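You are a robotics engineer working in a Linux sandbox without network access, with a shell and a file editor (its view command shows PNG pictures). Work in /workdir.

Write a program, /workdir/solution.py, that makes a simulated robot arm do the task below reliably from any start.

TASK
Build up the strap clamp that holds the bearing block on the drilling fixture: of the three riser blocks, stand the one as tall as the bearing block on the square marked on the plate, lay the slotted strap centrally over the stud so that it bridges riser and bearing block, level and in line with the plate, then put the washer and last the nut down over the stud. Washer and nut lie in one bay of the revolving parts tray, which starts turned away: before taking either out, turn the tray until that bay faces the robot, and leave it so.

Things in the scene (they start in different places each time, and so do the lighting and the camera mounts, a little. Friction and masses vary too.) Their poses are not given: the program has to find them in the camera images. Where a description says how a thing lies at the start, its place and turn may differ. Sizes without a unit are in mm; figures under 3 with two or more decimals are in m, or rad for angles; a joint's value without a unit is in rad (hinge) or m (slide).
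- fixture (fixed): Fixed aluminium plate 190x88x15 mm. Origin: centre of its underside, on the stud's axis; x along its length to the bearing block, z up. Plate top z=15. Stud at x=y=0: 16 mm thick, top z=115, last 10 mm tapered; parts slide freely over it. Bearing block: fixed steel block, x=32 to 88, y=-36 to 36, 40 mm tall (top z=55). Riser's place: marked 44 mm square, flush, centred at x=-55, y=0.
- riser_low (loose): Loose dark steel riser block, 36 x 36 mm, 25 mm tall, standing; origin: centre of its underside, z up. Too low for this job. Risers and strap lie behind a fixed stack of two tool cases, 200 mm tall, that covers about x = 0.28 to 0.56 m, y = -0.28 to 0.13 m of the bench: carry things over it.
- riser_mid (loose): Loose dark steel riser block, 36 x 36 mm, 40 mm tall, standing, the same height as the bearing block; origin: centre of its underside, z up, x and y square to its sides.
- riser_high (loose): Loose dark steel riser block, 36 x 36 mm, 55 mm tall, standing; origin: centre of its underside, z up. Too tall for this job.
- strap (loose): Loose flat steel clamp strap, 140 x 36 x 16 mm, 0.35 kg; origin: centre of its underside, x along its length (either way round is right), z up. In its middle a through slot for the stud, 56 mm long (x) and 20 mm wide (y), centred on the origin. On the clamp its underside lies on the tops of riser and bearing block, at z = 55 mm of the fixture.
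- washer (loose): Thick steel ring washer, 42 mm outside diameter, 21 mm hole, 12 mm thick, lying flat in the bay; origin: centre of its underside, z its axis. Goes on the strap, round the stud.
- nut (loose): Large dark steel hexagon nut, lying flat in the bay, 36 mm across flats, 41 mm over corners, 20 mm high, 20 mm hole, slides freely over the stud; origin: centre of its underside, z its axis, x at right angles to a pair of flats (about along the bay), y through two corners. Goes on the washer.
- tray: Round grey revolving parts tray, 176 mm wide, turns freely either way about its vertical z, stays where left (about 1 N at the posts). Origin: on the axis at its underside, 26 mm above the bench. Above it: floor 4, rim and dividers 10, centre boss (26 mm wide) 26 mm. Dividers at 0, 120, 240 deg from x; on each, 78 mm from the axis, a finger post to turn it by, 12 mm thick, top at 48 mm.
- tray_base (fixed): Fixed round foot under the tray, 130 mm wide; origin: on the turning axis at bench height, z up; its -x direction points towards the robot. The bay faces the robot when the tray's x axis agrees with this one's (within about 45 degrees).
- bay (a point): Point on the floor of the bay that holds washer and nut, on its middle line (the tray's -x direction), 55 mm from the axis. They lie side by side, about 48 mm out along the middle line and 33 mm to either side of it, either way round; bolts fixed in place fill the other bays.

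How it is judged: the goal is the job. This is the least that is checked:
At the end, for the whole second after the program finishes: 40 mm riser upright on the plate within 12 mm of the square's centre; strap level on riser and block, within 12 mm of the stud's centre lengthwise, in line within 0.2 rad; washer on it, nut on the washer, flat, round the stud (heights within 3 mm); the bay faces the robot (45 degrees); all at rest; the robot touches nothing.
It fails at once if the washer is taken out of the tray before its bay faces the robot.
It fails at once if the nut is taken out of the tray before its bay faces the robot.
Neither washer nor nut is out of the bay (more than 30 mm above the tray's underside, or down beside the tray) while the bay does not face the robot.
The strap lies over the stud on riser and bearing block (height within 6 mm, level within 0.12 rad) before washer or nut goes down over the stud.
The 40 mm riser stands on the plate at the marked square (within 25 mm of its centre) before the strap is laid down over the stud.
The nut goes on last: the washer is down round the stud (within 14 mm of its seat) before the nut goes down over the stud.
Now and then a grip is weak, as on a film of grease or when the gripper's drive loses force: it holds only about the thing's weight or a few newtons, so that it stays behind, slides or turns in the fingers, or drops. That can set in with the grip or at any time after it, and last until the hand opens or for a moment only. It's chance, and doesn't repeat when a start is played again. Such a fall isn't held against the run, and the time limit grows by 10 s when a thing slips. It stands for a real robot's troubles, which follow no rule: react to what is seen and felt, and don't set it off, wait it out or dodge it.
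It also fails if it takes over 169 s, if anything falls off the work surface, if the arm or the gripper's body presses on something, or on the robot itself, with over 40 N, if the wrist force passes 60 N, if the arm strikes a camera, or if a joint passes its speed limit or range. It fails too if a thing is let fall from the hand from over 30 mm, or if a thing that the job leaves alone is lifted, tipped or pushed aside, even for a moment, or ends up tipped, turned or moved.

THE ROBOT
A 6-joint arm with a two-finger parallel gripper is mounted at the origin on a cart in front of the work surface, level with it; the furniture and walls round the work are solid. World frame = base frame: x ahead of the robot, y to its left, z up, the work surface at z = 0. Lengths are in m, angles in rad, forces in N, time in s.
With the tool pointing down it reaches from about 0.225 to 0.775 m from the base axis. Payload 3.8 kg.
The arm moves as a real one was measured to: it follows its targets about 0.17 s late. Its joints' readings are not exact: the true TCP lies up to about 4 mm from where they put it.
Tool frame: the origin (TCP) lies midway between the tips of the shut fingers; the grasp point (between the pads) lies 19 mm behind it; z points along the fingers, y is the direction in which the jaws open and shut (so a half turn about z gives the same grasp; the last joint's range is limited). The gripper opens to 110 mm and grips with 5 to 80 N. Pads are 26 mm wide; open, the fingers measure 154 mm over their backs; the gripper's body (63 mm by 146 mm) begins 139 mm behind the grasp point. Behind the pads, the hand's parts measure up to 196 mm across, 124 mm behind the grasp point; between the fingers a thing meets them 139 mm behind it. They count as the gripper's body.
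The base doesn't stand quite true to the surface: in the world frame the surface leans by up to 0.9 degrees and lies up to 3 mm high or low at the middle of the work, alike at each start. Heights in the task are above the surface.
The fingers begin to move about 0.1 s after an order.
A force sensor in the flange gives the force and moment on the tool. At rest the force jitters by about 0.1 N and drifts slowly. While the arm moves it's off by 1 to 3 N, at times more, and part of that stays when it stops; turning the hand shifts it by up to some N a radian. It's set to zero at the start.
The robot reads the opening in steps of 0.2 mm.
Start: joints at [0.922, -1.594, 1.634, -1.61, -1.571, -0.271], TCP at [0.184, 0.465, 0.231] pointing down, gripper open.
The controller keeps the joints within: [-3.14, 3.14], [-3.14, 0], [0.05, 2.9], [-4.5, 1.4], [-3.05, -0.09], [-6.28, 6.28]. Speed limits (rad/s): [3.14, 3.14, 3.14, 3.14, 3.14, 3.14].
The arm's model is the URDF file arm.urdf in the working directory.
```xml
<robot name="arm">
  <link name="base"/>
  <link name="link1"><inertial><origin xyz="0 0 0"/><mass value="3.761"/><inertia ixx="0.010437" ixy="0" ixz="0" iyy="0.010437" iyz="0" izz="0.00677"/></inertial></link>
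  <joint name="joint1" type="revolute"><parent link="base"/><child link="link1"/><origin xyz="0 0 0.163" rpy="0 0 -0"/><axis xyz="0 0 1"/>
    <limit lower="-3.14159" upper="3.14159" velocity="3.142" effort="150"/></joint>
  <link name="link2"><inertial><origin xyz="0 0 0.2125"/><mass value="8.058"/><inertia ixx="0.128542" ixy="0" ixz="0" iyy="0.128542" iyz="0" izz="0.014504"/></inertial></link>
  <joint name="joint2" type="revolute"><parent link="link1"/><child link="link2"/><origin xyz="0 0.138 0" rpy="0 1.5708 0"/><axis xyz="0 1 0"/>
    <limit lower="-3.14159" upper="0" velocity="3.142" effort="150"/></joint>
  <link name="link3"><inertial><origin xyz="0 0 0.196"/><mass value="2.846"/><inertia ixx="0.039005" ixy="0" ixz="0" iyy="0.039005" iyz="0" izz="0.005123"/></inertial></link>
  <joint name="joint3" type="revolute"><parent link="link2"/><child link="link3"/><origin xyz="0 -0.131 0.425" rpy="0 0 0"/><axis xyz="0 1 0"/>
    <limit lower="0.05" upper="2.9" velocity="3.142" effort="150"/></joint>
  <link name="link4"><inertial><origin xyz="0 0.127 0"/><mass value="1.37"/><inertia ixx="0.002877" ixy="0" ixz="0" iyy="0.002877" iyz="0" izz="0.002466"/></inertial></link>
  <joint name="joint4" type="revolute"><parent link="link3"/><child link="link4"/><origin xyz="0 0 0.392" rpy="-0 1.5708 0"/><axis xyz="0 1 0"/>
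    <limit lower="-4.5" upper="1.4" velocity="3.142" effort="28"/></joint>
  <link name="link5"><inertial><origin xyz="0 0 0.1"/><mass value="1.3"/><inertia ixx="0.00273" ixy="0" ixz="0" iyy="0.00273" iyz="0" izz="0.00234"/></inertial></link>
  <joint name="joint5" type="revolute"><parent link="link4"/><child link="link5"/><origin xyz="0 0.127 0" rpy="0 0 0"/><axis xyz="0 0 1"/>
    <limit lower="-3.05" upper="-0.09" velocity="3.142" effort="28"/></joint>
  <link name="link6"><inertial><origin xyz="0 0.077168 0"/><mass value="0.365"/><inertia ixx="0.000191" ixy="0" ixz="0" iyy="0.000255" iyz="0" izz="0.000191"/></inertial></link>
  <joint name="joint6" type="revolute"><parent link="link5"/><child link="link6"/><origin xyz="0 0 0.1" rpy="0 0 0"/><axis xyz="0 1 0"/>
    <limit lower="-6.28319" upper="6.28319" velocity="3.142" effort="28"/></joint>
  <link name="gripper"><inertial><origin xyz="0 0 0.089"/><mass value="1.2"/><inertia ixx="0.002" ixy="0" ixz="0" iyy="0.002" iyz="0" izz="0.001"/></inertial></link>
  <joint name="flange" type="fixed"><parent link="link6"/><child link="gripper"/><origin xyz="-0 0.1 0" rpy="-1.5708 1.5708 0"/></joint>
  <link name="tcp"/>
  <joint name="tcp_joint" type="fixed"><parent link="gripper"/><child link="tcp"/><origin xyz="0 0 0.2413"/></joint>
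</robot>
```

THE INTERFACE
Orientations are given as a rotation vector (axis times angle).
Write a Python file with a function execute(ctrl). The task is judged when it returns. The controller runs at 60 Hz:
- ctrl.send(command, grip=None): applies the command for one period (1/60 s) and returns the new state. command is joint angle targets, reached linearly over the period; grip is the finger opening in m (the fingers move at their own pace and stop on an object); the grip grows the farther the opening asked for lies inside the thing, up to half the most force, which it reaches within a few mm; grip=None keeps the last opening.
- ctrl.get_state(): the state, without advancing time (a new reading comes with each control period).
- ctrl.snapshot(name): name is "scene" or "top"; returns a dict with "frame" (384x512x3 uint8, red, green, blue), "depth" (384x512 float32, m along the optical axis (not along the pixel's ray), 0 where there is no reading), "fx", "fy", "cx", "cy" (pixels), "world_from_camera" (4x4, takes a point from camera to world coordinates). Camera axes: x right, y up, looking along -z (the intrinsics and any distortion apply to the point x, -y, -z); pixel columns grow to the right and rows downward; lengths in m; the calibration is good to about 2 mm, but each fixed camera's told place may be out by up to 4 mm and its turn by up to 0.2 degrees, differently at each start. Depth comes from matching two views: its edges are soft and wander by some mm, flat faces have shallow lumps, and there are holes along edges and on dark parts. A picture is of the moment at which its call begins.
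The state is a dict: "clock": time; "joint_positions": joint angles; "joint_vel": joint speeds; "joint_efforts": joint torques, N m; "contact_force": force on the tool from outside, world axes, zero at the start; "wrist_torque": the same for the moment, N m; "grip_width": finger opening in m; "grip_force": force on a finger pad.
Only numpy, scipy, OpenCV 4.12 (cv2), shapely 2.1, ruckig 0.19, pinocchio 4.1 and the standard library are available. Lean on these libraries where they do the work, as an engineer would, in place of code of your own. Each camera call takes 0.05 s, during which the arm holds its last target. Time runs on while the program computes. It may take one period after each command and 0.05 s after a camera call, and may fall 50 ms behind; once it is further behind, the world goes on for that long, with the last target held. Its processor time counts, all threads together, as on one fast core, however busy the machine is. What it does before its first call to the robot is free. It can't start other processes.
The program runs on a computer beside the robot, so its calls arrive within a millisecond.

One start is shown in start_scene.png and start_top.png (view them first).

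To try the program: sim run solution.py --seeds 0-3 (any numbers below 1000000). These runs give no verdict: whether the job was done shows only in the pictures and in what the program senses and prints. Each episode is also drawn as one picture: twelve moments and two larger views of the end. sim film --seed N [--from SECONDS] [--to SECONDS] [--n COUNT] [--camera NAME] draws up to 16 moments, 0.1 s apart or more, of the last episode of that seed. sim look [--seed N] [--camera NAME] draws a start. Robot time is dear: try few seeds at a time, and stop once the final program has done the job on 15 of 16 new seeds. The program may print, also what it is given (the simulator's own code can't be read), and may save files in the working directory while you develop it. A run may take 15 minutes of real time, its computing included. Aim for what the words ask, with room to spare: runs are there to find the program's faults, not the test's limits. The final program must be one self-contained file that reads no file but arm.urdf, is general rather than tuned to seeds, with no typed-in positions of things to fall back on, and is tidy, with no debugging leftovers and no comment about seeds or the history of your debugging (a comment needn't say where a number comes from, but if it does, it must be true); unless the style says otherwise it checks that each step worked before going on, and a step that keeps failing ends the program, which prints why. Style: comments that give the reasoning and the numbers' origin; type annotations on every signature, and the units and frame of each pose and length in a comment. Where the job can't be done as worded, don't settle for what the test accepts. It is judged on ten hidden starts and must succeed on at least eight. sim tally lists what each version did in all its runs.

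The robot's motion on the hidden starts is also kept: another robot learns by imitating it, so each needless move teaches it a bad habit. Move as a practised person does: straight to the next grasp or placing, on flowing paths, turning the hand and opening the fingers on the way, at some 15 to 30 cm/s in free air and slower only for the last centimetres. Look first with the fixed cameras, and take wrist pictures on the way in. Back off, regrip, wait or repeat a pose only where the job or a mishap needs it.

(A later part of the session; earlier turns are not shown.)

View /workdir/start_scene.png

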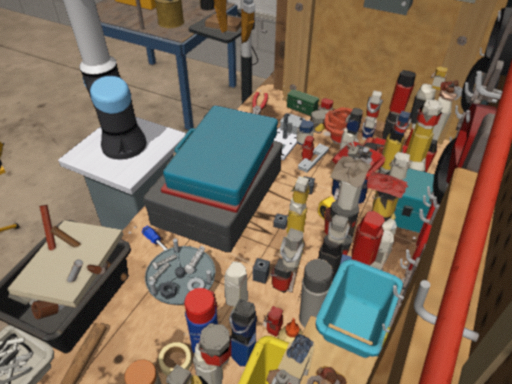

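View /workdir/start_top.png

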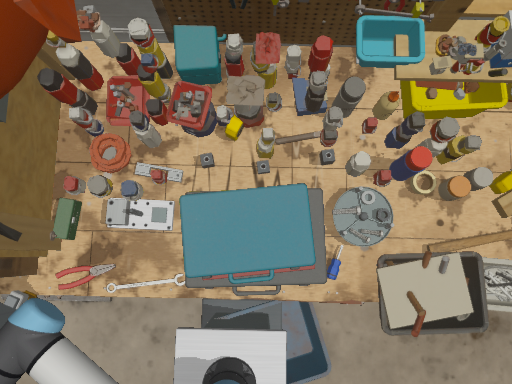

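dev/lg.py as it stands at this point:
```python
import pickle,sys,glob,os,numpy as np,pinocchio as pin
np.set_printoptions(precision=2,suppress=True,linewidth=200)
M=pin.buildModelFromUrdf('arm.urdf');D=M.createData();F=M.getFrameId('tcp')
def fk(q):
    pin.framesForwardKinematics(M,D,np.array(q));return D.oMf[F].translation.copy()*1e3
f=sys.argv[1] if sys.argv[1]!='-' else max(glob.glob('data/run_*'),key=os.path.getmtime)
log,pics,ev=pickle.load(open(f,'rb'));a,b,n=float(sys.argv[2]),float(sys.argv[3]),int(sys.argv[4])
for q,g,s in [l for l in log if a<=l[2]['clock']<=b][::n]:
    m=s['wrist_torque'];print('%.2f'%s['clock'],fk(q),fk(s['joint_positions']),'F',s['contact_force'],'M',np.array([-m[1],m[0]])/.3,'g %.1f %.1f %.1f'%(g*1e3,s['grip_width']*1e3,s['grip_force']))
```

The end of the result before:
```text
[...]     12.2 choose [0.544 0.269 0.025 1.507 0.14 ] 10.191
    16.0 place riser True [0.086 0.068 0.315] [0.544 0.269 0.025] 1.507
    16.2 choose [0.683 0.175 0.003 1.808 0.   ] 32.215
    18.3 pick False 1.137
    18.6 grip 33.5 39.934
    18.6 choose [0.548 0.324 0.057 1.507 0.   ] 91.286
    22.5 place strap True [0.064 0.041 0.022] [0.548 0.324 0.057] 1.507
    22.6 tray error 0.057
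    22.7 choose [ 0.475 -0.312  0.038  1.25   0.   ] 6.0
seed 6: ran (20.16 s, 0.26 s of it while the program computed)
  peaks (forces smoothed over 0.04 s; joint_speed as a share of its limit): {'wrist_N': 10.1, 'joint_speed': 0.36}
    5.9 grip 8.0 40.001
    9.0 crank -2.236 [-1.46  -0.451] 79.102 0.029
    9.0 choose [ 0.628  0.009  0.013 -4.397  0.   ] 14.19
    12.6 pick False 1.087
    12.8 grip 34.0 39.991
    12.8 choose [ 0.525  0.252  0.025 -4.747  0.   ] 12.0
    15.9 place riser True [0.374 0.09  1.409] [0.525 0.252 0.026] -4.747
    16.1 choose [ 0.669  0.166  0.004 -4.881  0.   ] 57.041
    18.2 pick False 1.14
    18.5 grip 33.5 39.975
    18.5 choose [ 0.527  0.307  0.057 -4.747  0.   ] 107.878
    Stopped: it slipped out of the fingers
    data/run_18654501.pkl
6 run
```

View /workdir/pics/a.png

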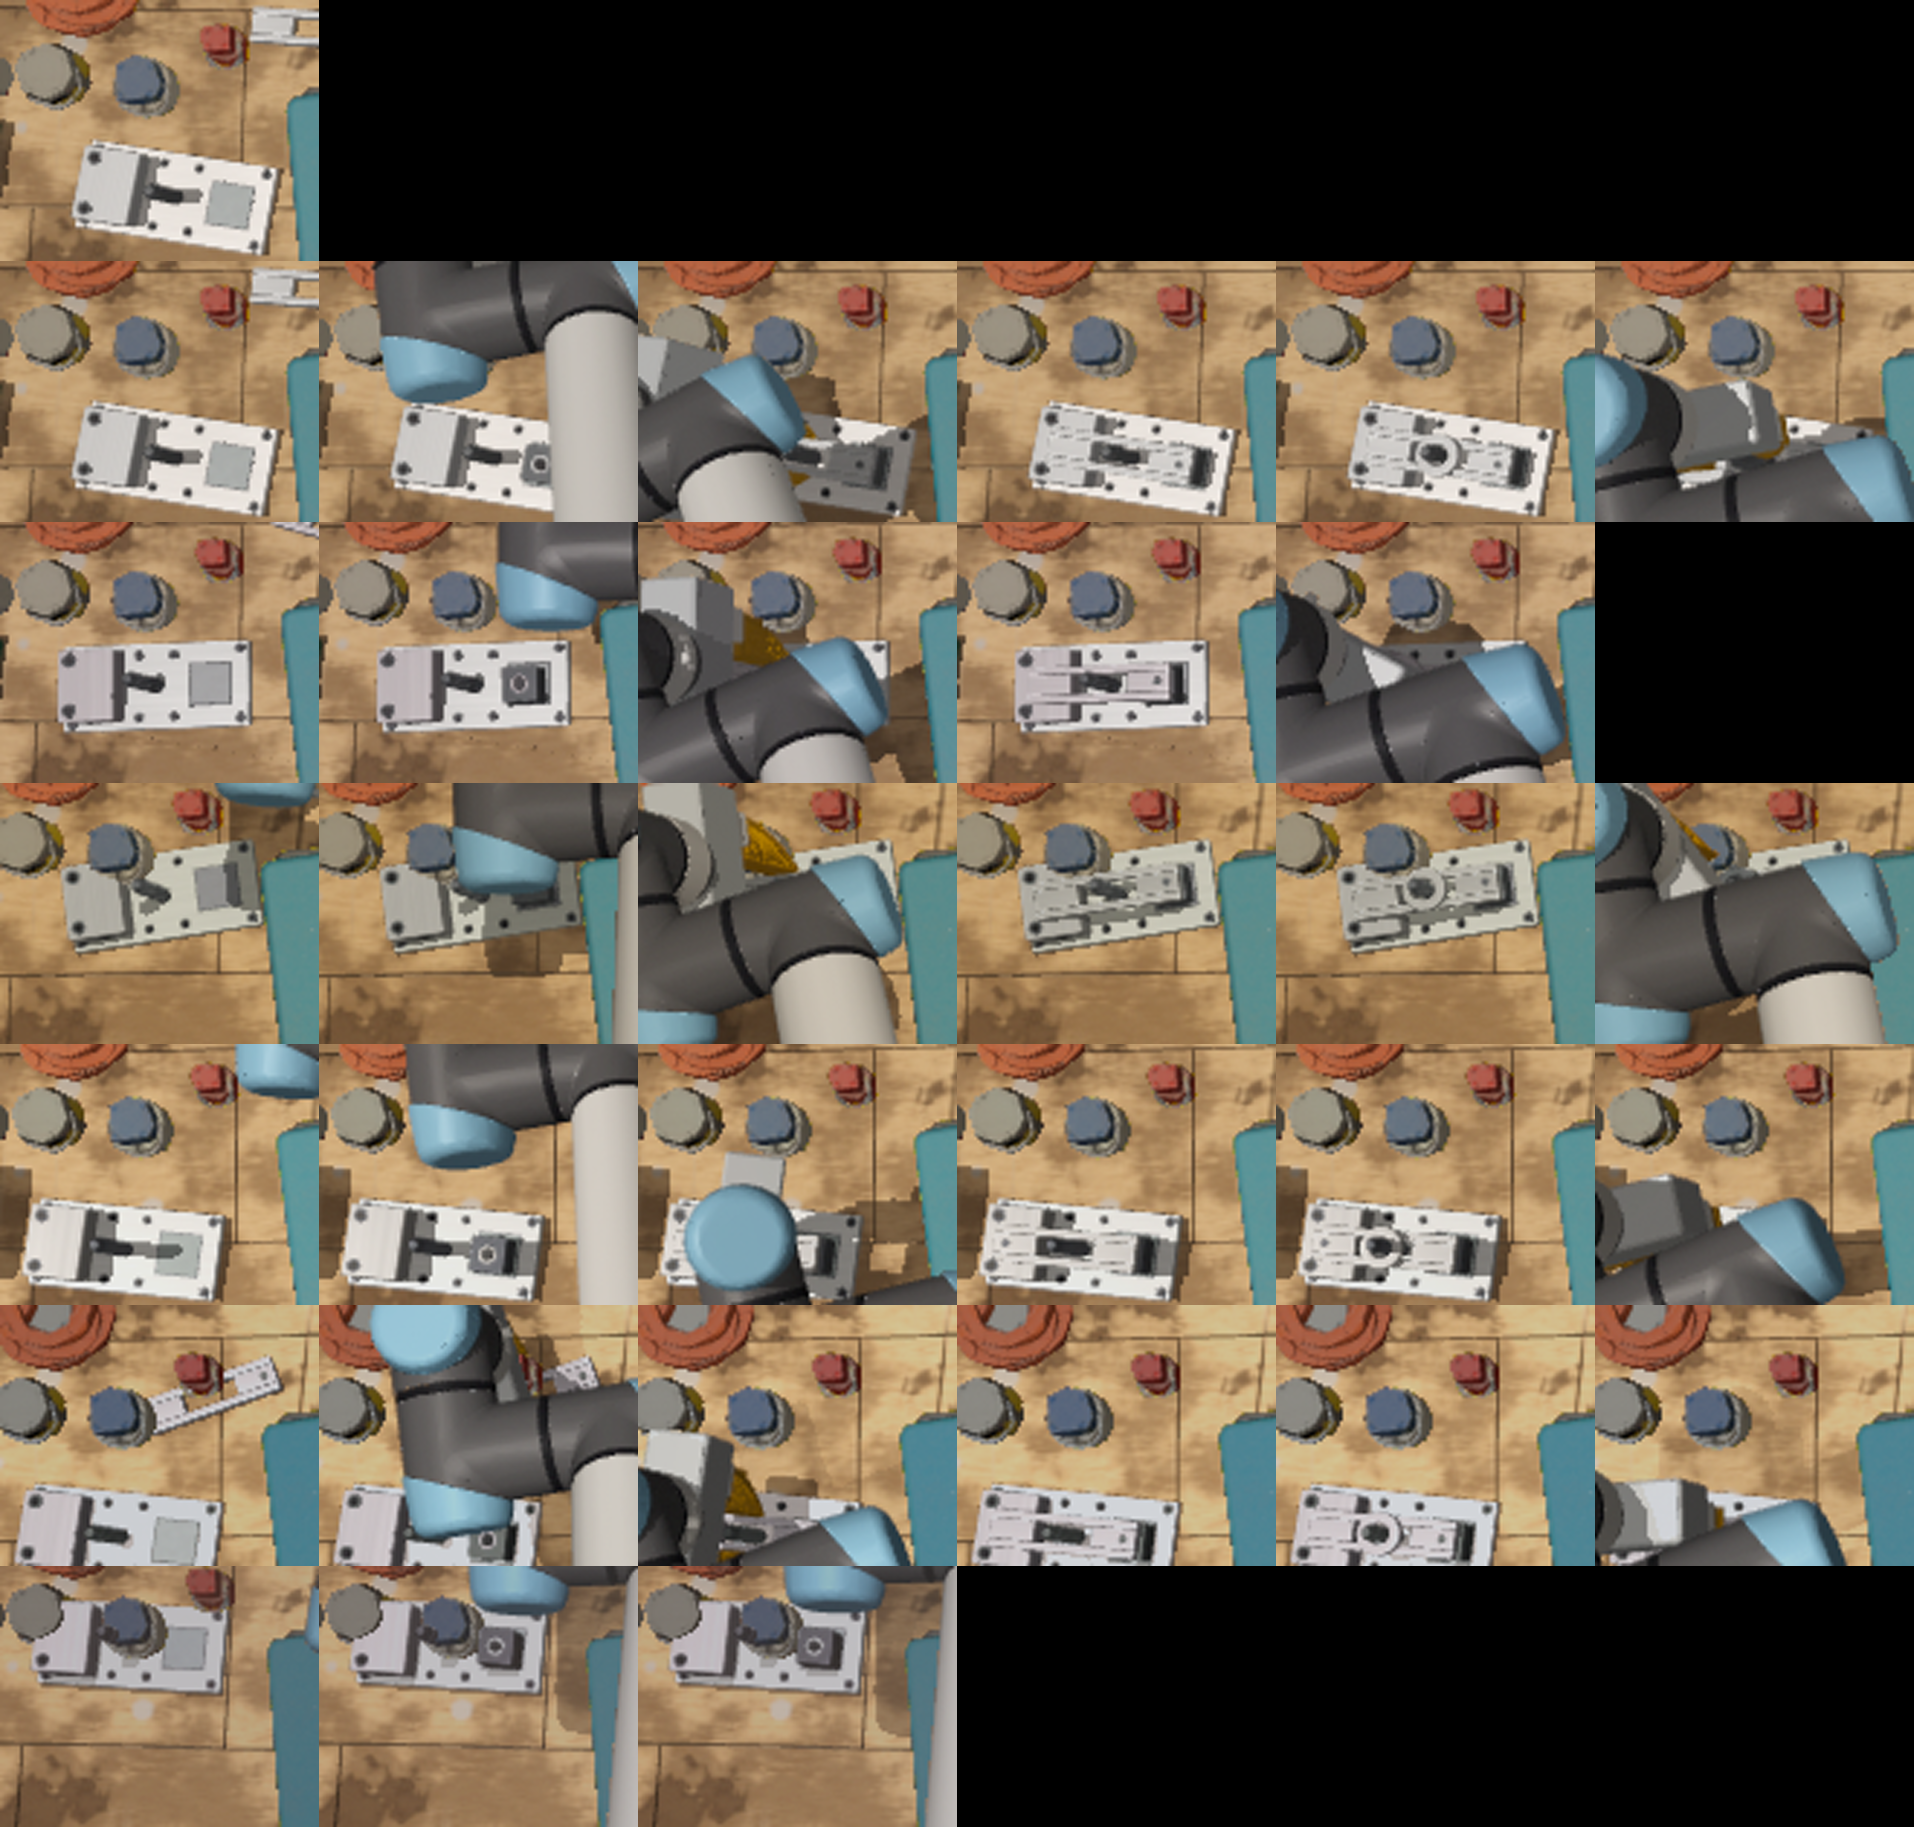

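```bash
cd /workdir; python dev/lg.py data/run_18620466.pkl 29.0 30.3 4; echo; python dev/lg.py data/run_18620466.pkl 33.3 35 3; echo;  python dev/lg.py data/run_18654501.pkl 18.4 21 4; sim film --seed 5 --from 21.5 --to 22.8 --n 8 --camera scene; sim tally
```

```text
29.00 [ 477.53 -320.46   37.76] [ 477.53 -320.46   40.13] F [-0.85 -1.8   0.04] M [-0.11 -0.13] g 54.0 54.0 0.0
29.07 [ 477.53 -320.46   36.76] [ 477.54 -320.45   39.12] F [-0.95 -2.05 -0.01] M [-0.05 -0.18] g 54.0 54.0 0.0
29.13 [ 477.53 -320.46   35.76] [ 477.53 -320.46   38.12] F [-1.64 -1.33 -0.14] M [-0.07 -0.12] g 54.0 54.0 0.0
29.20 [ 477.53 -320.46   34.76] [ 477.53 -320.46   37.12] F [-1.35 -1.7  -0.64] M [-0.09 -0.13] g 54.0 54.0 0.0
29.27 [ 477.53 -320.46   33.76] [ 477.54 -320.46   36.12] F [-1.5  -2.07  0.11] M [-0.08 -0.14] g 54.0 54.0 0.0
29.33 [ 477.53 -320.46   32.76] [ 477.53 -320.46   35.12] F [-1.4  -2.46  0.24] M [-0.08 -0.13] g 54.0 54.0 0.0
29.40 [ 477.53 -320.46   31.76] [ 477.53 -320.46   34.12] F [-0.91 -1.45  0.62] M [-0.01 -0.16] g 54.0 54.0 0.0
29.47 [ 477.53 -320.46   31.25] [ 477.55 -320.48   33.14] F [-0.92 -1.93  0.05] M [ 0.07 -0.35] g 54.0 54.0 0.1
29.53 [ 477.53 -320.46   31.25] [ 477.59 -320.54   32.34] F [-1.42 -1.55  4.04] M [-0.51  0.22] g 54.0 54.0 2.3
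29.60 [ 477.53 -320.46   33.14] [ 477.66 -320.6    32.16] F [-1.89 -0.5   6.41] M [-1.46  1.34] g 54.0 54.0 3.6
29.67 [ 477.53 -320.46   33.14] [ 477.62 -320.55   32.47] F [-0.85 -1.19  2.22] M [-0.53  0.3 ] g 54.0 54.0 1.4
29.78 [ 477.53 -320.46   33.14] [ 477.57 -320.51   32.92] F [-0.35 -1.74 -0.07] M [ 0.09 -0.43] g 28.0 54.0 0.1
29.85 [ 477.53 -320.46   33.14] [ 478.18 -320.55   33.2 ] F [10.52 -3.17 -3.4 ] M [11.29 -2.02] g 28.0 45.0 4.6
29.92 [ 477.53 -320.46   33.14] [ 478.03 -320.63   33.27] F [ 4.98 -4.02 -3.12] M [ 6.03 -2.63] g 28.0 41.2 40.0
29.98 [ 477.53 -320.46   36.04] [ 478.07 -320.6    33.31] F [ 4.97 -4.7  -4.95] M [ 6.26 -3.22] g 28.0 41.2 40.0
30.05 [ 477.53 -320.46   41.16] [ 477.89 -320.49   33.82] F [  6.75  -7.53 -15.62] M [ 7.36 -6.34] g 28.0 41.2 39.9
30.12 [ 477.53 -320.46   51.07] [ 477.39 -320.18   35.61] F [  5.78  -6.92 -20.14] M [ 6.12 -5.71] g 28.0 40.8 39.8
30.18 [ 477.53 -320.46   64.98] [ 477.19 -320.21   41.16] F [-0.18 -2.31 -2.74] M [ 0.54 -0.62] g 28.0 37.8 39.9
30.25 [ 477.53 -320.46   82.61] [ 477.31 -320.25   50.14] F [-1.74 -1.87 -3.02] M [-0.09 -0.18] g 28.0 37.8 39.9


18.41 [668.94 165.95   4.05] [668.87 165.94   4.22] F [ 1.03 -4.15  2.91] M [1.65 0.05] g 22.0 33.5 40.0
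18.48 [668.94 165.95   4.67] [668.95 165.96   4.25] F [-3.21 -5.43  3.13] M [-1.67 -0.62] g 22.0 33.5 40.0
18.54 [668.94 165.95   7.18] [668.9  165.96   4.33] F [-1.12 -5.02 -1.54] M [ 0.57 -0.44] g 22.0 33.5 40.0
18.61 [668.94 165.95  13.97] [668.61 165.93   4.92] F [-1.71 -4.97 -2.48] M [ 0.15 -0.58] g 22.0 33.0 24.9
18.68 [668.94 165.95  24.75] [668.6  165.91   7.85] F [-1.27 -5.72 -2.5 ] M [ 0.36 -0.63] g 22.0 33.0 20.0
18.74 [668.94 165.95  39.39] [668.59 165.89  13.84] F [ 0.19 -6.   -3.77] M [ 3.61 -1.1 ] g 22.0 30.0 14.6
picture: /workdir/pics/part_0_5.png
version 1, dev/cap.py: 12 runs, on seeds 0-11; peak wrist force 0 N, highest fall 0 mm, largest shift of a thing to be left alone 0 mm
version 2, dev/e1.py: 1 runs, on seeds 0; peak wrist force 50 N, highest fall 0 mm, largest shift of a thing to be left alone 0 mm
version 3, dev/e1.py: 1 runs, on seeds 0; peak wrist force 11 N, highest fall 0 mm, largest shift of a thing to be left alone 0 mm
version 4, dev/run.py: 1 runs, on seeds 0; peak wrist force 4 N, highest fall 0 mm, largest shift of a thing to be left alone 0 mm
version 5, dev/run.py: 1 runs, on seeds 0; peak wrist force 12 N, highest fall 0 mm, largest shift of a thing to be left alone 0 mm
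version 6, dev/run.py: 6 runs, on seeds 1-6; peak wrist force 60 N, highest fall 45 mm, largest shift of a thing to be left alone 0 mm
The program as it stands hasn't run.
```

View /workdir/pics/part_0_5.png

```bash
cd /workdir; ls -t data/run_* | head -7; for f in 18620466 18654501; do python - <<E
import pickle
log,p,ev=pickle.load(open('data/run_$f.pkl','rb'));print(log[-1][2]['clock'],ev[-1])
E
done;  python dev/lg.py data/run_18620466.pkl 30.25 30.7 1; python dev/lg.py data/run_18654501.pkl 18.5 19 1; python dev/lg.py data/run_18625835.pkl 27.8 28.8 3; python dev/lg.py data/run_18625835.pkl 38 38.9 3;  python dev/lg.py data/run_18625835.pkl 41.9 43.2 3; python dev/lg.py data/run_18625835.pkl 23 24 3
```

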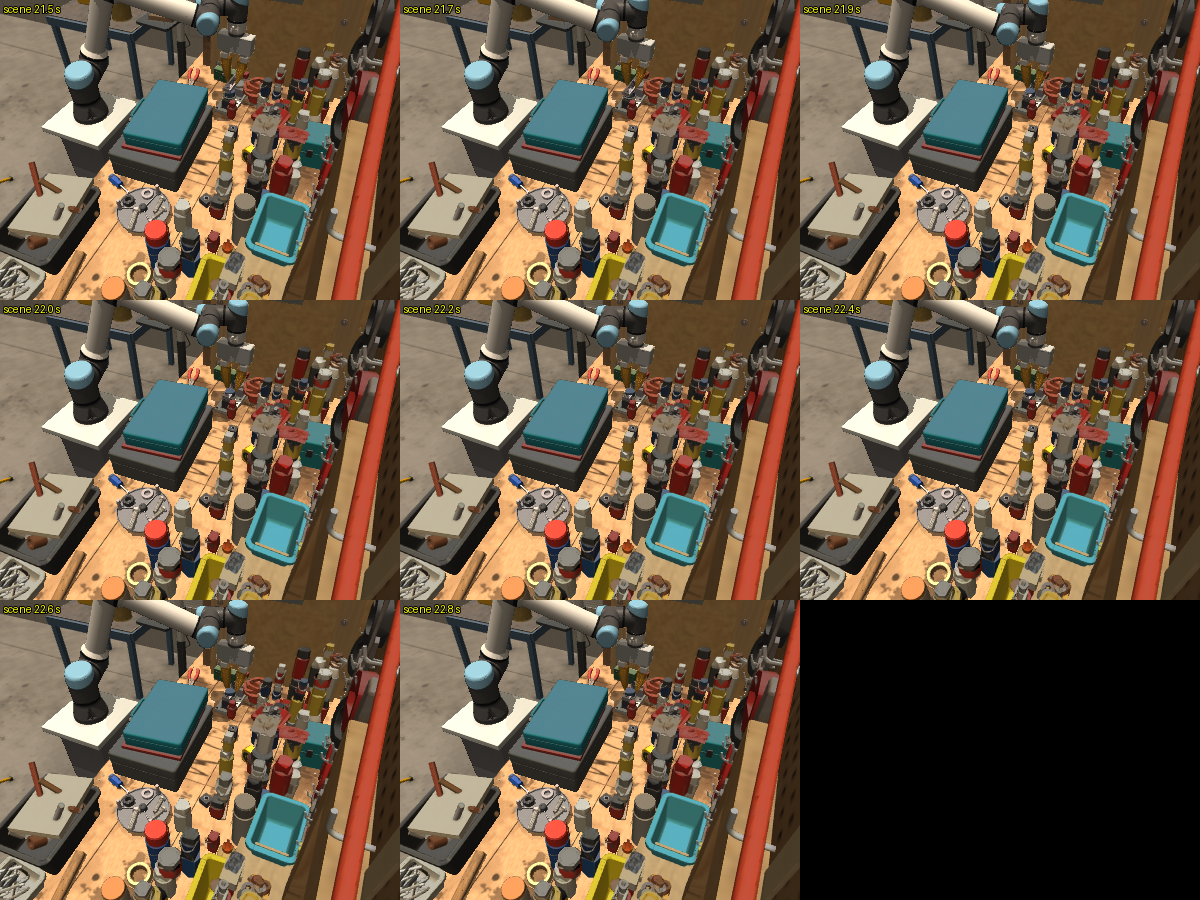

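```text
data/run_18654501.pkl
data/run_18628804.pkl
data/run_18627678.pkl
data/run_18625835.pkl
data/run_18620466.pkl
data/run_18507299.pkl
data/run_18437042.pkl
33.2333 (29.9167, ('travel', 29.9167, np.float32(0.22987808), np.float64(0.14999999975447675), np.float64(0.14999999975447678)))
18.7583 (18.4583, ('travel', 18.4583, np.float64(0.17180881777546347), np.float64(0.10023314072700722), np.float64(0.10023314072700713)))
30.25 [ 477.53 -320.46   82.61] [ 477.31 -320.25   50.14] F [-1.74 -1.87 -3.02] M [-0.09 -0.18] g 28.0 37.8 39.9
30.27 [ 477.53 -320.46   87.26] [ 477.33 -320.27   52.93] F [-1.71 -1.75 -3.01] M [-0.07 -0.18] g 28.0 37.8 39.9
30.28 [ 477.53 -320.46   91.91] [ 477.36 -320.29   55.96] F [-1.81 -2.12 -2.85] M [-0.09 -0.18] g 28.0 37.8 39.9
30.30 [ 477.53 -320.4    96.56] [ 477.39 -320.32   59.2 ] F [-1.59 -2.34 -2.97] M [-0.11 -0.14] g 28.0 37.8 39.9
30.32 [ 477.53 -320.27  101.21] [ 477.42 -320.36   62.66] F [-1.27 -3.13 -3.14] M [-0.04 -0.19] g 28.0 37.8 39.9
30.33 [ 477.52 -320.07  105.86] [ 477.47 -320.4    66.31] F [-1.57 -2.22 -2.68] M [ 0.06 -0.05] g 28.0 36.5 31.7
30.35 [ 477.51 -319.73  110.5 ] [ 477.53 -320.45   70.13] F [-1.53 -2.39 -2.16] M [ 0.04 -0.15] g 28.0 36.0 22.3
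30.37 [ 477.5  -319.3   115.13] [ 477.59 -320.48   74.09] F [-1.31 -2.35 -2.03] M [-0.03 -0.21] g 28.0 36.8 15.1
30.38 [ 477.48 -318.77  119.75] [ 477.65 -320.48   78.17] F [-1.53 -2.53 -2.46] M [-0.07 -0.25] g 28.0 37.5 12.6
30.40 [ 477.47 -318.13  124.36] [ 477.71 -320.46   82.34] F [-1.86 -2.93 -1.21] M [-0.06 -0.24] g 28.0 37.8 11.5
30.42 [ 477.44 -317.34  128.95] [ 477.75 -320.42   86.61] F [-0.64 -3.56 -2.67] M [-0.04 -0.36] g 28.0 37.8 11.0
30.43 [ 477.41 -316.43  133.51] [ 477.78 -320.34   90.95] F [ 0.23 -3.09 -2.96] M [-0.03 -0.42] g 28.0 37.8 10.8
30.45 [ 477.38 -315.4   138.04] [ 477.8  -320.19   95.33] F [-0.24 -3.13 -2.35] M [-0.05 -0.45] g 28.0 37.8 10.6
30.47 [ 477.35 -314.24  142.55] [ 477.82 -319.97   99.76] F [-0.65 -3.74 -2.39] M [-0.05 -0.47] g 28.0 37.8 10.6
30.48 [ 477.31 -312.93  147.01] [ 477.85 -319.67  104.23] F [-1.28 -3.1  -3.14] M [-0.1  -0.44] g 28.0 37.8 10.5
30.50 [ 477.27 -311.44  151.42] [ 477.85 -319.28  108.71] F [-1.69 -2.46 -3.21] M [-0.07 -0.51] g 28.0 37.5 10.5
30.52 [ 477.22 -309.8   155.77] [ 477.86 -318.79  113.21] F [-0.91 -1.98 -2.44] M [-0.03 -0.52] g 28.0 37.5 10.5
30.53 [ 477.16 -308.01  160.06] [ 477.85 -318.2   117.7 ] F [-1.13 -3.64 -2.25] M [-0.1 -0.6] g 28.0 37.2 10.5
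30.55 [ 477.11 -306.05  164.28] [ 477.85 -317.5   122.2 ] F [-0.29 -2.98 -2.12] M [-0.02 -0.56] g 28.0 37.2 10.5
30.57 [ 477.04 -303.93  168.42] [ 477.85 -316.69  126.7 ] F [-0.67 -3.03 -1.81] M [-0.05 -0.64] g 28.0 37.0 10.5
30.58 [ 476.97 -301.64  172.46] [ 477.83 -315.74  131.17] F [-0.66 -3.3  -1.48] M [-0.03 -0.61] g 28.0 37.0 10.5
30.60 [ 476.9  -299.17  176.4 ] [ 477.81 -314.67  135.62] F [-1.21 -3.29 -0.89] M [-0.05 -0.63] g 28.0 36.8 10.5
30.62 [ 476.82 -296.54  180.23] [ 477.78 -313.46  140.04] F [-1.26 -4.1  -1.06] M [-0.03 -0.66] g 28.0 36.8 10.5
30.63 [ 476.74 -293.72  183.93] [ 477.75 -312.11  144.43] F [-0.46 -3.49 -0.54] M [-0.03 -0.71] g 28.0 36.5 10.5
30.65 [ 476.65 -290.74  187.49] [ 477.71 -310.62  148.75] F [-0.74 -3.92 -0.68] M [-0.04 -0.71] g 28.0 36.5 10.5
30.67 [ 476.55 -287.6   190.91] [ 477.67 -308.97  153.03] F [-0.64 -3.35 -0.48] M [-0.1 -0.7] g 28.0 36.5 10.5
30.68 [ 476.46 -284.31  194.18] [ 477.62 -307.17  157.24] F [-0.46 -2.82 -1.58] M [-0.08 -0.72] g 28.0 36.5 10.5
30.70 [ 476.35 -280.88  197.3 ] [ 477.58 -305.22  161.39] F [-0.77 -2.15 -0.39] M [-0.05 -0.72] g 28.0 36.5 10.5
18.51 [668.94 165.95   5.93] [668.94 165.97   4.26] F [-2.89 -5.35  2.68] M [-1.39 -0.63] g 22.0 33.5 40.0
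18.52 [668.94 165.95   6.56] [668.94 165.97   4.29] F [-1.64 -4.83  0.98] M [-0.48 -0.55] g 22.0 33.5 40.0
18.54 [668.94 165.95   7.18] [668.9  165.96   4.33] F [-1.12 -5.02 -1.54] M [ 0.57 -0.44] g 22.0 33.5 40.0
18.56 [668.94 165.95   8.58] [668.85 165.96   4.39] F [-1.06 -5.13 -3.81] M [ 0.1  -0.64] g 22.0 33.5 40.0
18.57 [668.94 165.95  10.1 ] [668.74 165.95   4.45] F [-1.9  -5.29 -4.6 ] M [-0.12 -0.64] g 22.0 33.5 40.0
18.59 [668.94 165.95  11.96] [668.64 165.93   4.61] F [-1.46 -5.17 -2.79] M [ 0.23 -0.55] g 22.0 32.5 32.0
18.61 [668.94 165.95  13.97] [668.61 165.93   4.92] F [-1.71 -4.97 -2.48] M [ 0.15 -0.58] g 22.0 33.0 24.9
18.62 [668.94 165.95  16.31] [668.61 165.92   5.41] F [-1.55 -5.15 -2.64] M [ 0.13 -0.63] g 22.0 33.2 22.1
18.64 [668.94 165.95  18.89] [668.61 165.92   6.05] F [-1.68 -5.36 -2.69] M [ 0.21 -0.6 ] g 22.0 33.2 20.9
18.66 [668.94 165.95  21.69] [668.59 165.92   6.86] F [-1.26 -5.38 -2.71] M [ 0.35 -0.61] g 22.0 33.0 20.3
18.68 [668.94 165.95  24.75] [668.6  165.91   7.85] F [-1.27 -5.72 -2.5 ] M [ 0.36 -0.63] g 22.0 33.0 20.0
18.69 [668.94 165.95  28.04] [668.59 165.9    9.04] F [-0.95 -5.35 -2.63] M [ 0.42 -0.6 ] g 22.0 32.8 19.8
18.71 [668.94 165.95  31.59] [668.58 165.9   10.42] F [-0.24 -5.89 -2.62] M [ 0.38 -0.65] g 22.0 32.2 19.8
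18.73 [668.94 165.95  35.37] [668.58 165.9   12.01] F [-1.44 -5.37 -2.67] M [ 0.34 -0.65] g 22.0 31.5 19.7
18.74 [668.94 165.95  39.39] [668.59 165.89  13.84] F [ 0.19 -6.   -3.77] M [ 3.61 -1.1 ] g 22.0 30.0 14.6
18.76 [668.94 165.95  43.69] [668.75 165.86  15.95] F [-1.97 -5.27 -0.82] M [-0.38 -0.57] g 22.0 27.5 0.1
27.81 [ 459.91 -370.83   32.63] [ 460.1  -371.19   35.29] F [ 1.64 -0.72  3.11] M [ 1.   -2.19] g 54.0 54.0 1.4
27.86 [ 459.91 -370.83   31.88] [ 460.16 -371.31   34.63] F [ 2.36 -1.38  3.33] M [ 1.28 -2.77] g 54.0 54.0 1.8
27.91 [ 459.91 -370.83   31.13] [ 460.23 -371.43   33.99] F [ 2.44 -1.9   3.45] M [ 1.56 -3.33] g 54.0 54.0 2.2
27.96 [ 459.91 -370.83   34.07] [ 460.29 -371.55   33.34] F [ 2.83 -2.35  4.85] M [ 1.9  -3.98] g 54.0 54.0 2.6
28.01 [ 459.91 -370.83   34.18] [ 460.28 -371.58   33.17] F [ 3.23 -2.94  4.33] M [ 2.15 -4.32] g 54.0 54.0 2.8
28.06 [ 459.91 -370.83   34.18] [ 460.28 -371.56   33.59] F [ 3.17 -2.73  1.81] M [ 2.22 -4.18] g 54.0 54.0 2.3
28.11 [ 459.91 -370.83   34.18] [ 460.24 -371.49   33.94] F [ 3.28 -3.04  0.28] M [ 2.47 -4.35] g 28.0 54.0 2.1
28.21 [ 459.91 -370.83   34.18] [ 460.16 -371.41   34.27] F [ 1.35 -1.59  0.77] M [-0.01 -2.89] g 28.0 52.5 1.1
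28.26 [ 459.91 -370.83   34.18] [ 460.65 -371.5    34.52] F [-12.26  -7.51  -2.49] M [-9.18 -9.07] g 28.0 41.8 40.4
28.31 [ 459.91 -370.83   34.18] [ 460.76 -371.6    34.57] F [10.32 -6.17 -5.12] M [10.2 -7.9] g 28.0 41.2 39.7
28.36 [ 459.91 -370.83   36.31] [ 460.83 -371.59   34.56] F [10.04 -6.45 -5.27] M [ 9.67 -8.06] g 28.0 41.2 39.7
28.41 [ 459.91 -370.83   38.74] [ 460.78 -371.52   34.79] F [ 11.62  -8.21 -11.01] M [11.1  -9.62] g 28.0 41.2 39.6
28.46 [ 459.91 -370.83   44.37] [ 460.64 -371.35   35.42] F [ 11.74  -8.37 -15.32] M [11.26 -9.72] g 28.0 41.0 39.6
28.51 [ 459.91 -370.83   52.16] [ 460.05 -371.06   37.23] F [7.89 2.76 8.65] M [7.19 1.81] g 28.0 37.8 43.9
28.56 [ 459.91 -370.83   62.2 ] [ 459.9  -370.8    41.06] F [ 0.89  0.49 -2.58] M [-0.04  0.13] g 28.0 37.8 40.0
28.61 [ 459.91 -370.83   74.52] [ 459.71 -370.59   46.42] F [ 0.87  0.51 -2.58] M [-0.01 -0.  ] g 28.0 37.8 40.0
28.66 [ 459.91 -370.83   88.41] [ 459.72 -370.61   54.02] F [ 1.02  0.49 -2.94] M [ 0.01 -0.01] g 28.0 37.8 40.0
28.71 [ 459.94 -370.37  102.37] [ 459.81 -370.72   63.75] F [ 0.08  0.41 -2.37] M [ 0.01 -0.03] g 28.0 37.8 40.0
28.76 [ 460.06 -368.61  116.22] [ 459.97 -370.79   75.19] F [ 1.02  0.85 -1.39] M [ 0.01 -0.13] g 28.0 37.8 40.0
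38.01 [ 422.94 -419.6    36.61] [ 422.9  -419.54   43.29] F [-0.46 -0.22 -0.38] M [-0.01 -0.06] g 48.0 48.0 0.0
38.06 [ 422.94 -419.6    35.45] [ 422.93 -419.58   40.94] F [-0.69  0.15 -0.38] M [-0.03 -0.13] g 48.0 48.0 0.0
38.11 [ 422.94 -419.6    34.52] [ 422.92 -419.57   38.98] F [-0.8  -0.37  0.12] M [-0.02 -0.11] g 48.0 48.0 0.1
38.16 [ 422.94 -419.6    34.18] [ 422.94 -419.62   37.45] F [-1.05  0.24  3.35] M [-0.38  0.17] g 48.0 48.0 1.7
38.21 [ 422.94 -419.6    37.34] [ 423.01 -419.75   36.4 ] F [-0.54  0.2   6.82] M [-1.04  0.9 ] g 48.0 48.0 3.5
38.31 [ 422.94 -419.6    37.34] [ 423.05 -419.81   36.69] F [-0.39 -0.21  5.77] M [-1.08  1.05] g 22.0 48.0 2.8
38.36 [ 422.94 -419.6    37.34] [ 423.01 -419.8    37.07] F [-0.48 -0.75  1.84] M [0.68 0.18] g 22.0 43.3 1.4
38.41 [ 422.94 -419.6    37.34] [ 422.99 -419.65   37.13] F [ 0.56 -1.48 -0.2 ] M [ 0.49 -0.61] g 22.0 33.8 39.6
38.46 [ 422.94 -419.6    37.34] [ 422.95 -419.6    37.16] F [-0.14 -0.67 -0.57] M [ 0.03 -0.13] g 22.0 33.8 39.6
38.51 [ 422.94 -419.6    39.41] [ 422.92 -419.57   37.2 ] F [-0.14 -0.89 -1.33] M [ 0.03 -0.13] g 22.0 33.8 39.6
38.56 [ 422.94 -419.6    41.92] [ 422.85 -419.46   37.48] F [-0.21  0.05 -1.66] M [ 0.   -0.05] g 22.0 33.8 39.6
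38.61 [ 422.94 -419.6    47.48] [ 422.83 -419.44   38.44] F [-0.22 -0.25 -1.8 ] M [-0.01 -0.09] g 22.0 33.8 39.6
38.66 [ 422.94 -419.6    55.26] [ 422.78 -419.37   40.41] F [-0.8   0.1  -1.83] M [-0.02 -0.05] g 22.0 33.8 39.6
38.71 [ 422.94 -419.6    65.3 ] [ 422.74 -419.31   43.98] F [-0.96  0.03 -2.52] M [ 0.02 -0.05] g 22.0 33.8 39.6
38.76 [ 422.94 -419.6    77.58] [ 422.73 -419.31   49.5 ] F [-0.48 -0.49 -1.6 ] M [-0.03 -0.06] g 22.0 33.8 39.6
38.81 [ 422.94 -419.59   91.42] [ 422.76 -419.36   57.11] F [ 0.22 -0.28 -2.5 ] M [-0.   -0.02] g 22.0 33.8 39.6
38.86 [ 423.02 -418.89  105.35] [ 422.84 -419.46   66.81] F [-0.97 -0.3  -3.36] M [ 0.   -0.04] g 22.0 33.8 39.6
41.91 [503.63 260.65 137.51] [503.28 254.9  162.78] F [ 1.09  4.43 -0.91] M [0.09 0.62] g 22.0 33.8 39.6
41.96 [503.63 260.65 133.15] [503.38 257.38 153.83] F [ 1.14  3.82 -1.26] M [0.13 0.44] g 22.0 33.8 39.6
42.01 [503.63 260.65 129.61] [503.41 258.82 146.38] F [ 1.43  3.91 -1.55] M [0.06 0.27] g 22.0 33.8 39.6
42.06 [503.63 260.65 126.73] [503.45 259.63 140.4 ] F [ 1.22  2.88 -0.6 ] M [0.04 0.11] g 22.0 33.8 39.6
42.11 [503.63 260.65 124.39] [503.47 260.07 135.45] F [ 1.07  2.87 -1.06] M [0.05 0.08] g 22.0 33.8 39.6
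42.16 [503.63 260.65 122.48] [503.48 260.32 131.44] F [ 1.13  2.61 -0.83] M [0.04 0.03] g 22.0 33.8 39.6
42.21 [503.63 260.65 120.93] [503.49 260.46 128.19] F [ 1.27  3.12 -0.97] M [0.06 0.06] g 22.0 33.8 39.6
42.26 [503.63 260.65 119.68] [503.5  260.53 125.56] F [ 1.62  3.59 -0.59] M [ 0.04 -0.  ] g 22.0 33.8 39.6
42.31 [503.63 260.65 118.65] [503.52 260.57 123.42] F [ 2.52  3.08 -0.42] M [0.07 0.03] g 22.0 33.8 39.6
42.36 [503.63 260.65 117.82] [503.57 260.6  121.73] F [ 1.81  3.22 -0.73] M [0.1  0.02] g 22.0 33.8 39.6
42.41 [503.63 260.65 117.07] [503.53 260.61 120.27] F [ 1.21  3.28 -0.85] M [0.04 0.03] g 22.0 33.8 39.6
42.46 [503.63 260.65 116.32] [503.52 260.61 119.1 ] F [ 1.52  3.24 -0.76] M [0.05 0.  ] g 22.0 33.8 39.6
42.51 [503.63 260.65 115.57] [503.53 260.62 118.11] F [ 1.86  3.52 -0.94] M [0.05 0.02] g 22.0 33.8 39.6
42.56 [503.63 260.65 114.82] [503.55 260.63 117.24] F [ 1.05  3.23 -1.04] M [0.01 0.04] g 22.0 33.8 39.6
42.61 [503.63 260.65 114.07] [503.55 260.63 116.42] F [ 1.06  3.26 -0.57] M [0.01 0.  ] g 22.0 33.8 39.6
42.66 [503.63 260.65 113.32] [503.55 260.63 115.63] F [ 1.19  3.61 -0.75] M [0.04 0.  ] g 22.0 33.8 39.6
42.71 [503.63 260.65 112.57] [503.56 260.63 114.86] F [ 1.22  3.1  -0.92] M [0.01 0.08] g 22.0 33.8 39.6
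42.76 [503.63 260.65 111.82] [503.56 260.65 114.1 ] F [ 1.16  2.95 -0.53] M [-0.11  0.52] g 22.0 33.8 39.6
42.81 [503.62 260.7  111.07] [503.56 260.74 113.37] F [ 1.46  3.7  -0.46] M [-0.28  1.41] g 22.0 33.8 39.6
42.86 [503.58 260.9  110.32] [503.56 260.86 112.66] F [0.39 4.79 0.4 ] M [-0.44  2.31] g 22.0 33.8 39.6
42.91 [503.51 261.22 109.57] [503.56 261.01 111.96] F [0.83 5.73 0.78] M [-0.57  3.08] g 22.0 33.8 39.6
42.96 [503.42 261.65 108.82] [503.53 261.23 111.24] F [0.92 6.02 1.21] M [-0.62  3.48] g 22.0 33.8 39.6
43.01 [503.33 262.12 108.07] [503.49 261.48 110.52] F [0.69 6.04 1.32] M [-0.65  3.58] g 22.0 33.8 39.6
43.06 [503.24 262.57 107.32] [503.43 261.77 109.78] F [0.54 5.69 1.17] M [-0.62  3.31] g 22.0 33.8 39.6
43.11 [503.16 262.98 106.57] [503.35 262.11 109.01] F [0.43 5.91 0.66] M [-0.51  2.94] g 22.0 33.8 39.6
43.16 [503.09 263.33 105.82] [503.27 262.46 108.24] F [0.85 5.25 0.8 ] M [-0.41  2.49] g 22.0 33.8 39.6
23.01 [503.63 260.65  57.84] [503.48 260.61  57.47] F [-1.11  1.92  9.  ] M [-2.78 -0.42] g 22.0 33.5 40.0
23.06 [503.63 260.65  57.84] [503.82 260.67  57.48] F [-1.9   2.15 10.37] M [-3.36 -0.85] g 22.0 33.5 40.0
23.11 [503.63 260.65  57.84] [503.81 260.68  57.58] F [0.57 2.39 4.1 ] M [-0.72  0.42] g 22.0 33.5 40.0
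23.16 [503.63 260.65  57.84] [503.77 260.67  57.64] F [1.75 2.11 0.97] M [0.49 1.22] g 22.0 33.5 40.0
23.26 [503.63 260.65  57.84] [503.63 260.65  57.66] F [ 1.8   2.31 -0.8 ] M [0.17 1.42] g 48.0 33.5 40.0
23.31 [503.63 260.65  57.84] [503.61 260.64  57.71] F [1.06 1.85 0.75] M [-0.16  1.14] g 48.0 41.2 0.0
23.36 [503.63 260.65  57.84] [503.63 260.64  57.77] F [0.98 2.57 0.71] M [-0.12  1.15] g 48.0 45.8 0.0
23.41 [503.63 260.65  60.04] [503.63 260.65  57.83] F [1.03 2.04 0.63] M [-0.14  1.15] g 48.0 47.2 0.0
23.46 [503.63 260.65  62.35] [503.55 260.63  58.14] F [0.92 2.31 0.19] M [-0.13  1.19] g 48.0 47.8 0.0
23.51 [503.63 260.65  68.04] [503.54 260.61  59.13] F [ 1.31  2.07 -0.16] M [-0.12  1.21] g 48.0 48.0 0.0
23.56 [503.63 260.65  75.82] [503.46 260.59  61.1 ] F [ 0.84  2.21 -1.21] M [-0.18  1.28] g 48.0 48.0 0.0
23.61 [503.63 260.65  85.93] [503.4  260.56  64.68] F [ 1.14  1.75 -1.17] M [-0.16  1.3 ] g 48.0 48.0 0.0
23.66 [503.63 260.65  98.26] [503.4  260.56  70.22] F [ 0.66  1.23 -1.63] M [-0.16  1.35] g 48.0 48.0 0.0
23.71 [503.63 260.65 112.16] [503.45 260.58  77.85] F [ 1.19  1.68 -1.67] M [-0.17  1.32] g 48.0 48.0 0.0
23.76 [503.62 260.47 126.14] [503.58 260.63  87.59] F [ 1.64  1.68 -1.04] M [-0.16  1.32] g 48.0 48.0 0.0
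23.81 [503.53 259.26 140.06] [503.78 260.65  99.04] F [ 1.21  0.92 -0.6 ] M [-0.13  1.33] g 48.0 48.0 0.0
23.86 [503.35 256.65 153.79] [503.98 260.49 111.6 ] F [ 0.09  2.89 -0.76] M [-0.11  1.48] g 48.0 48.0 0.0
23.91 [503.06 252.45 167.11] [504.07 259.79 124.76] F [ 0.73  2.76 -0.27] M [-0.07  1.58] g 54.0 48.0 0.0
23.96 [502.65 246.49 179.73] [504.05 258.14 138.16] F [ 1.66  3.22 -0.26] M [-0.04  1.64] g 54.0 48.0 0.0
```

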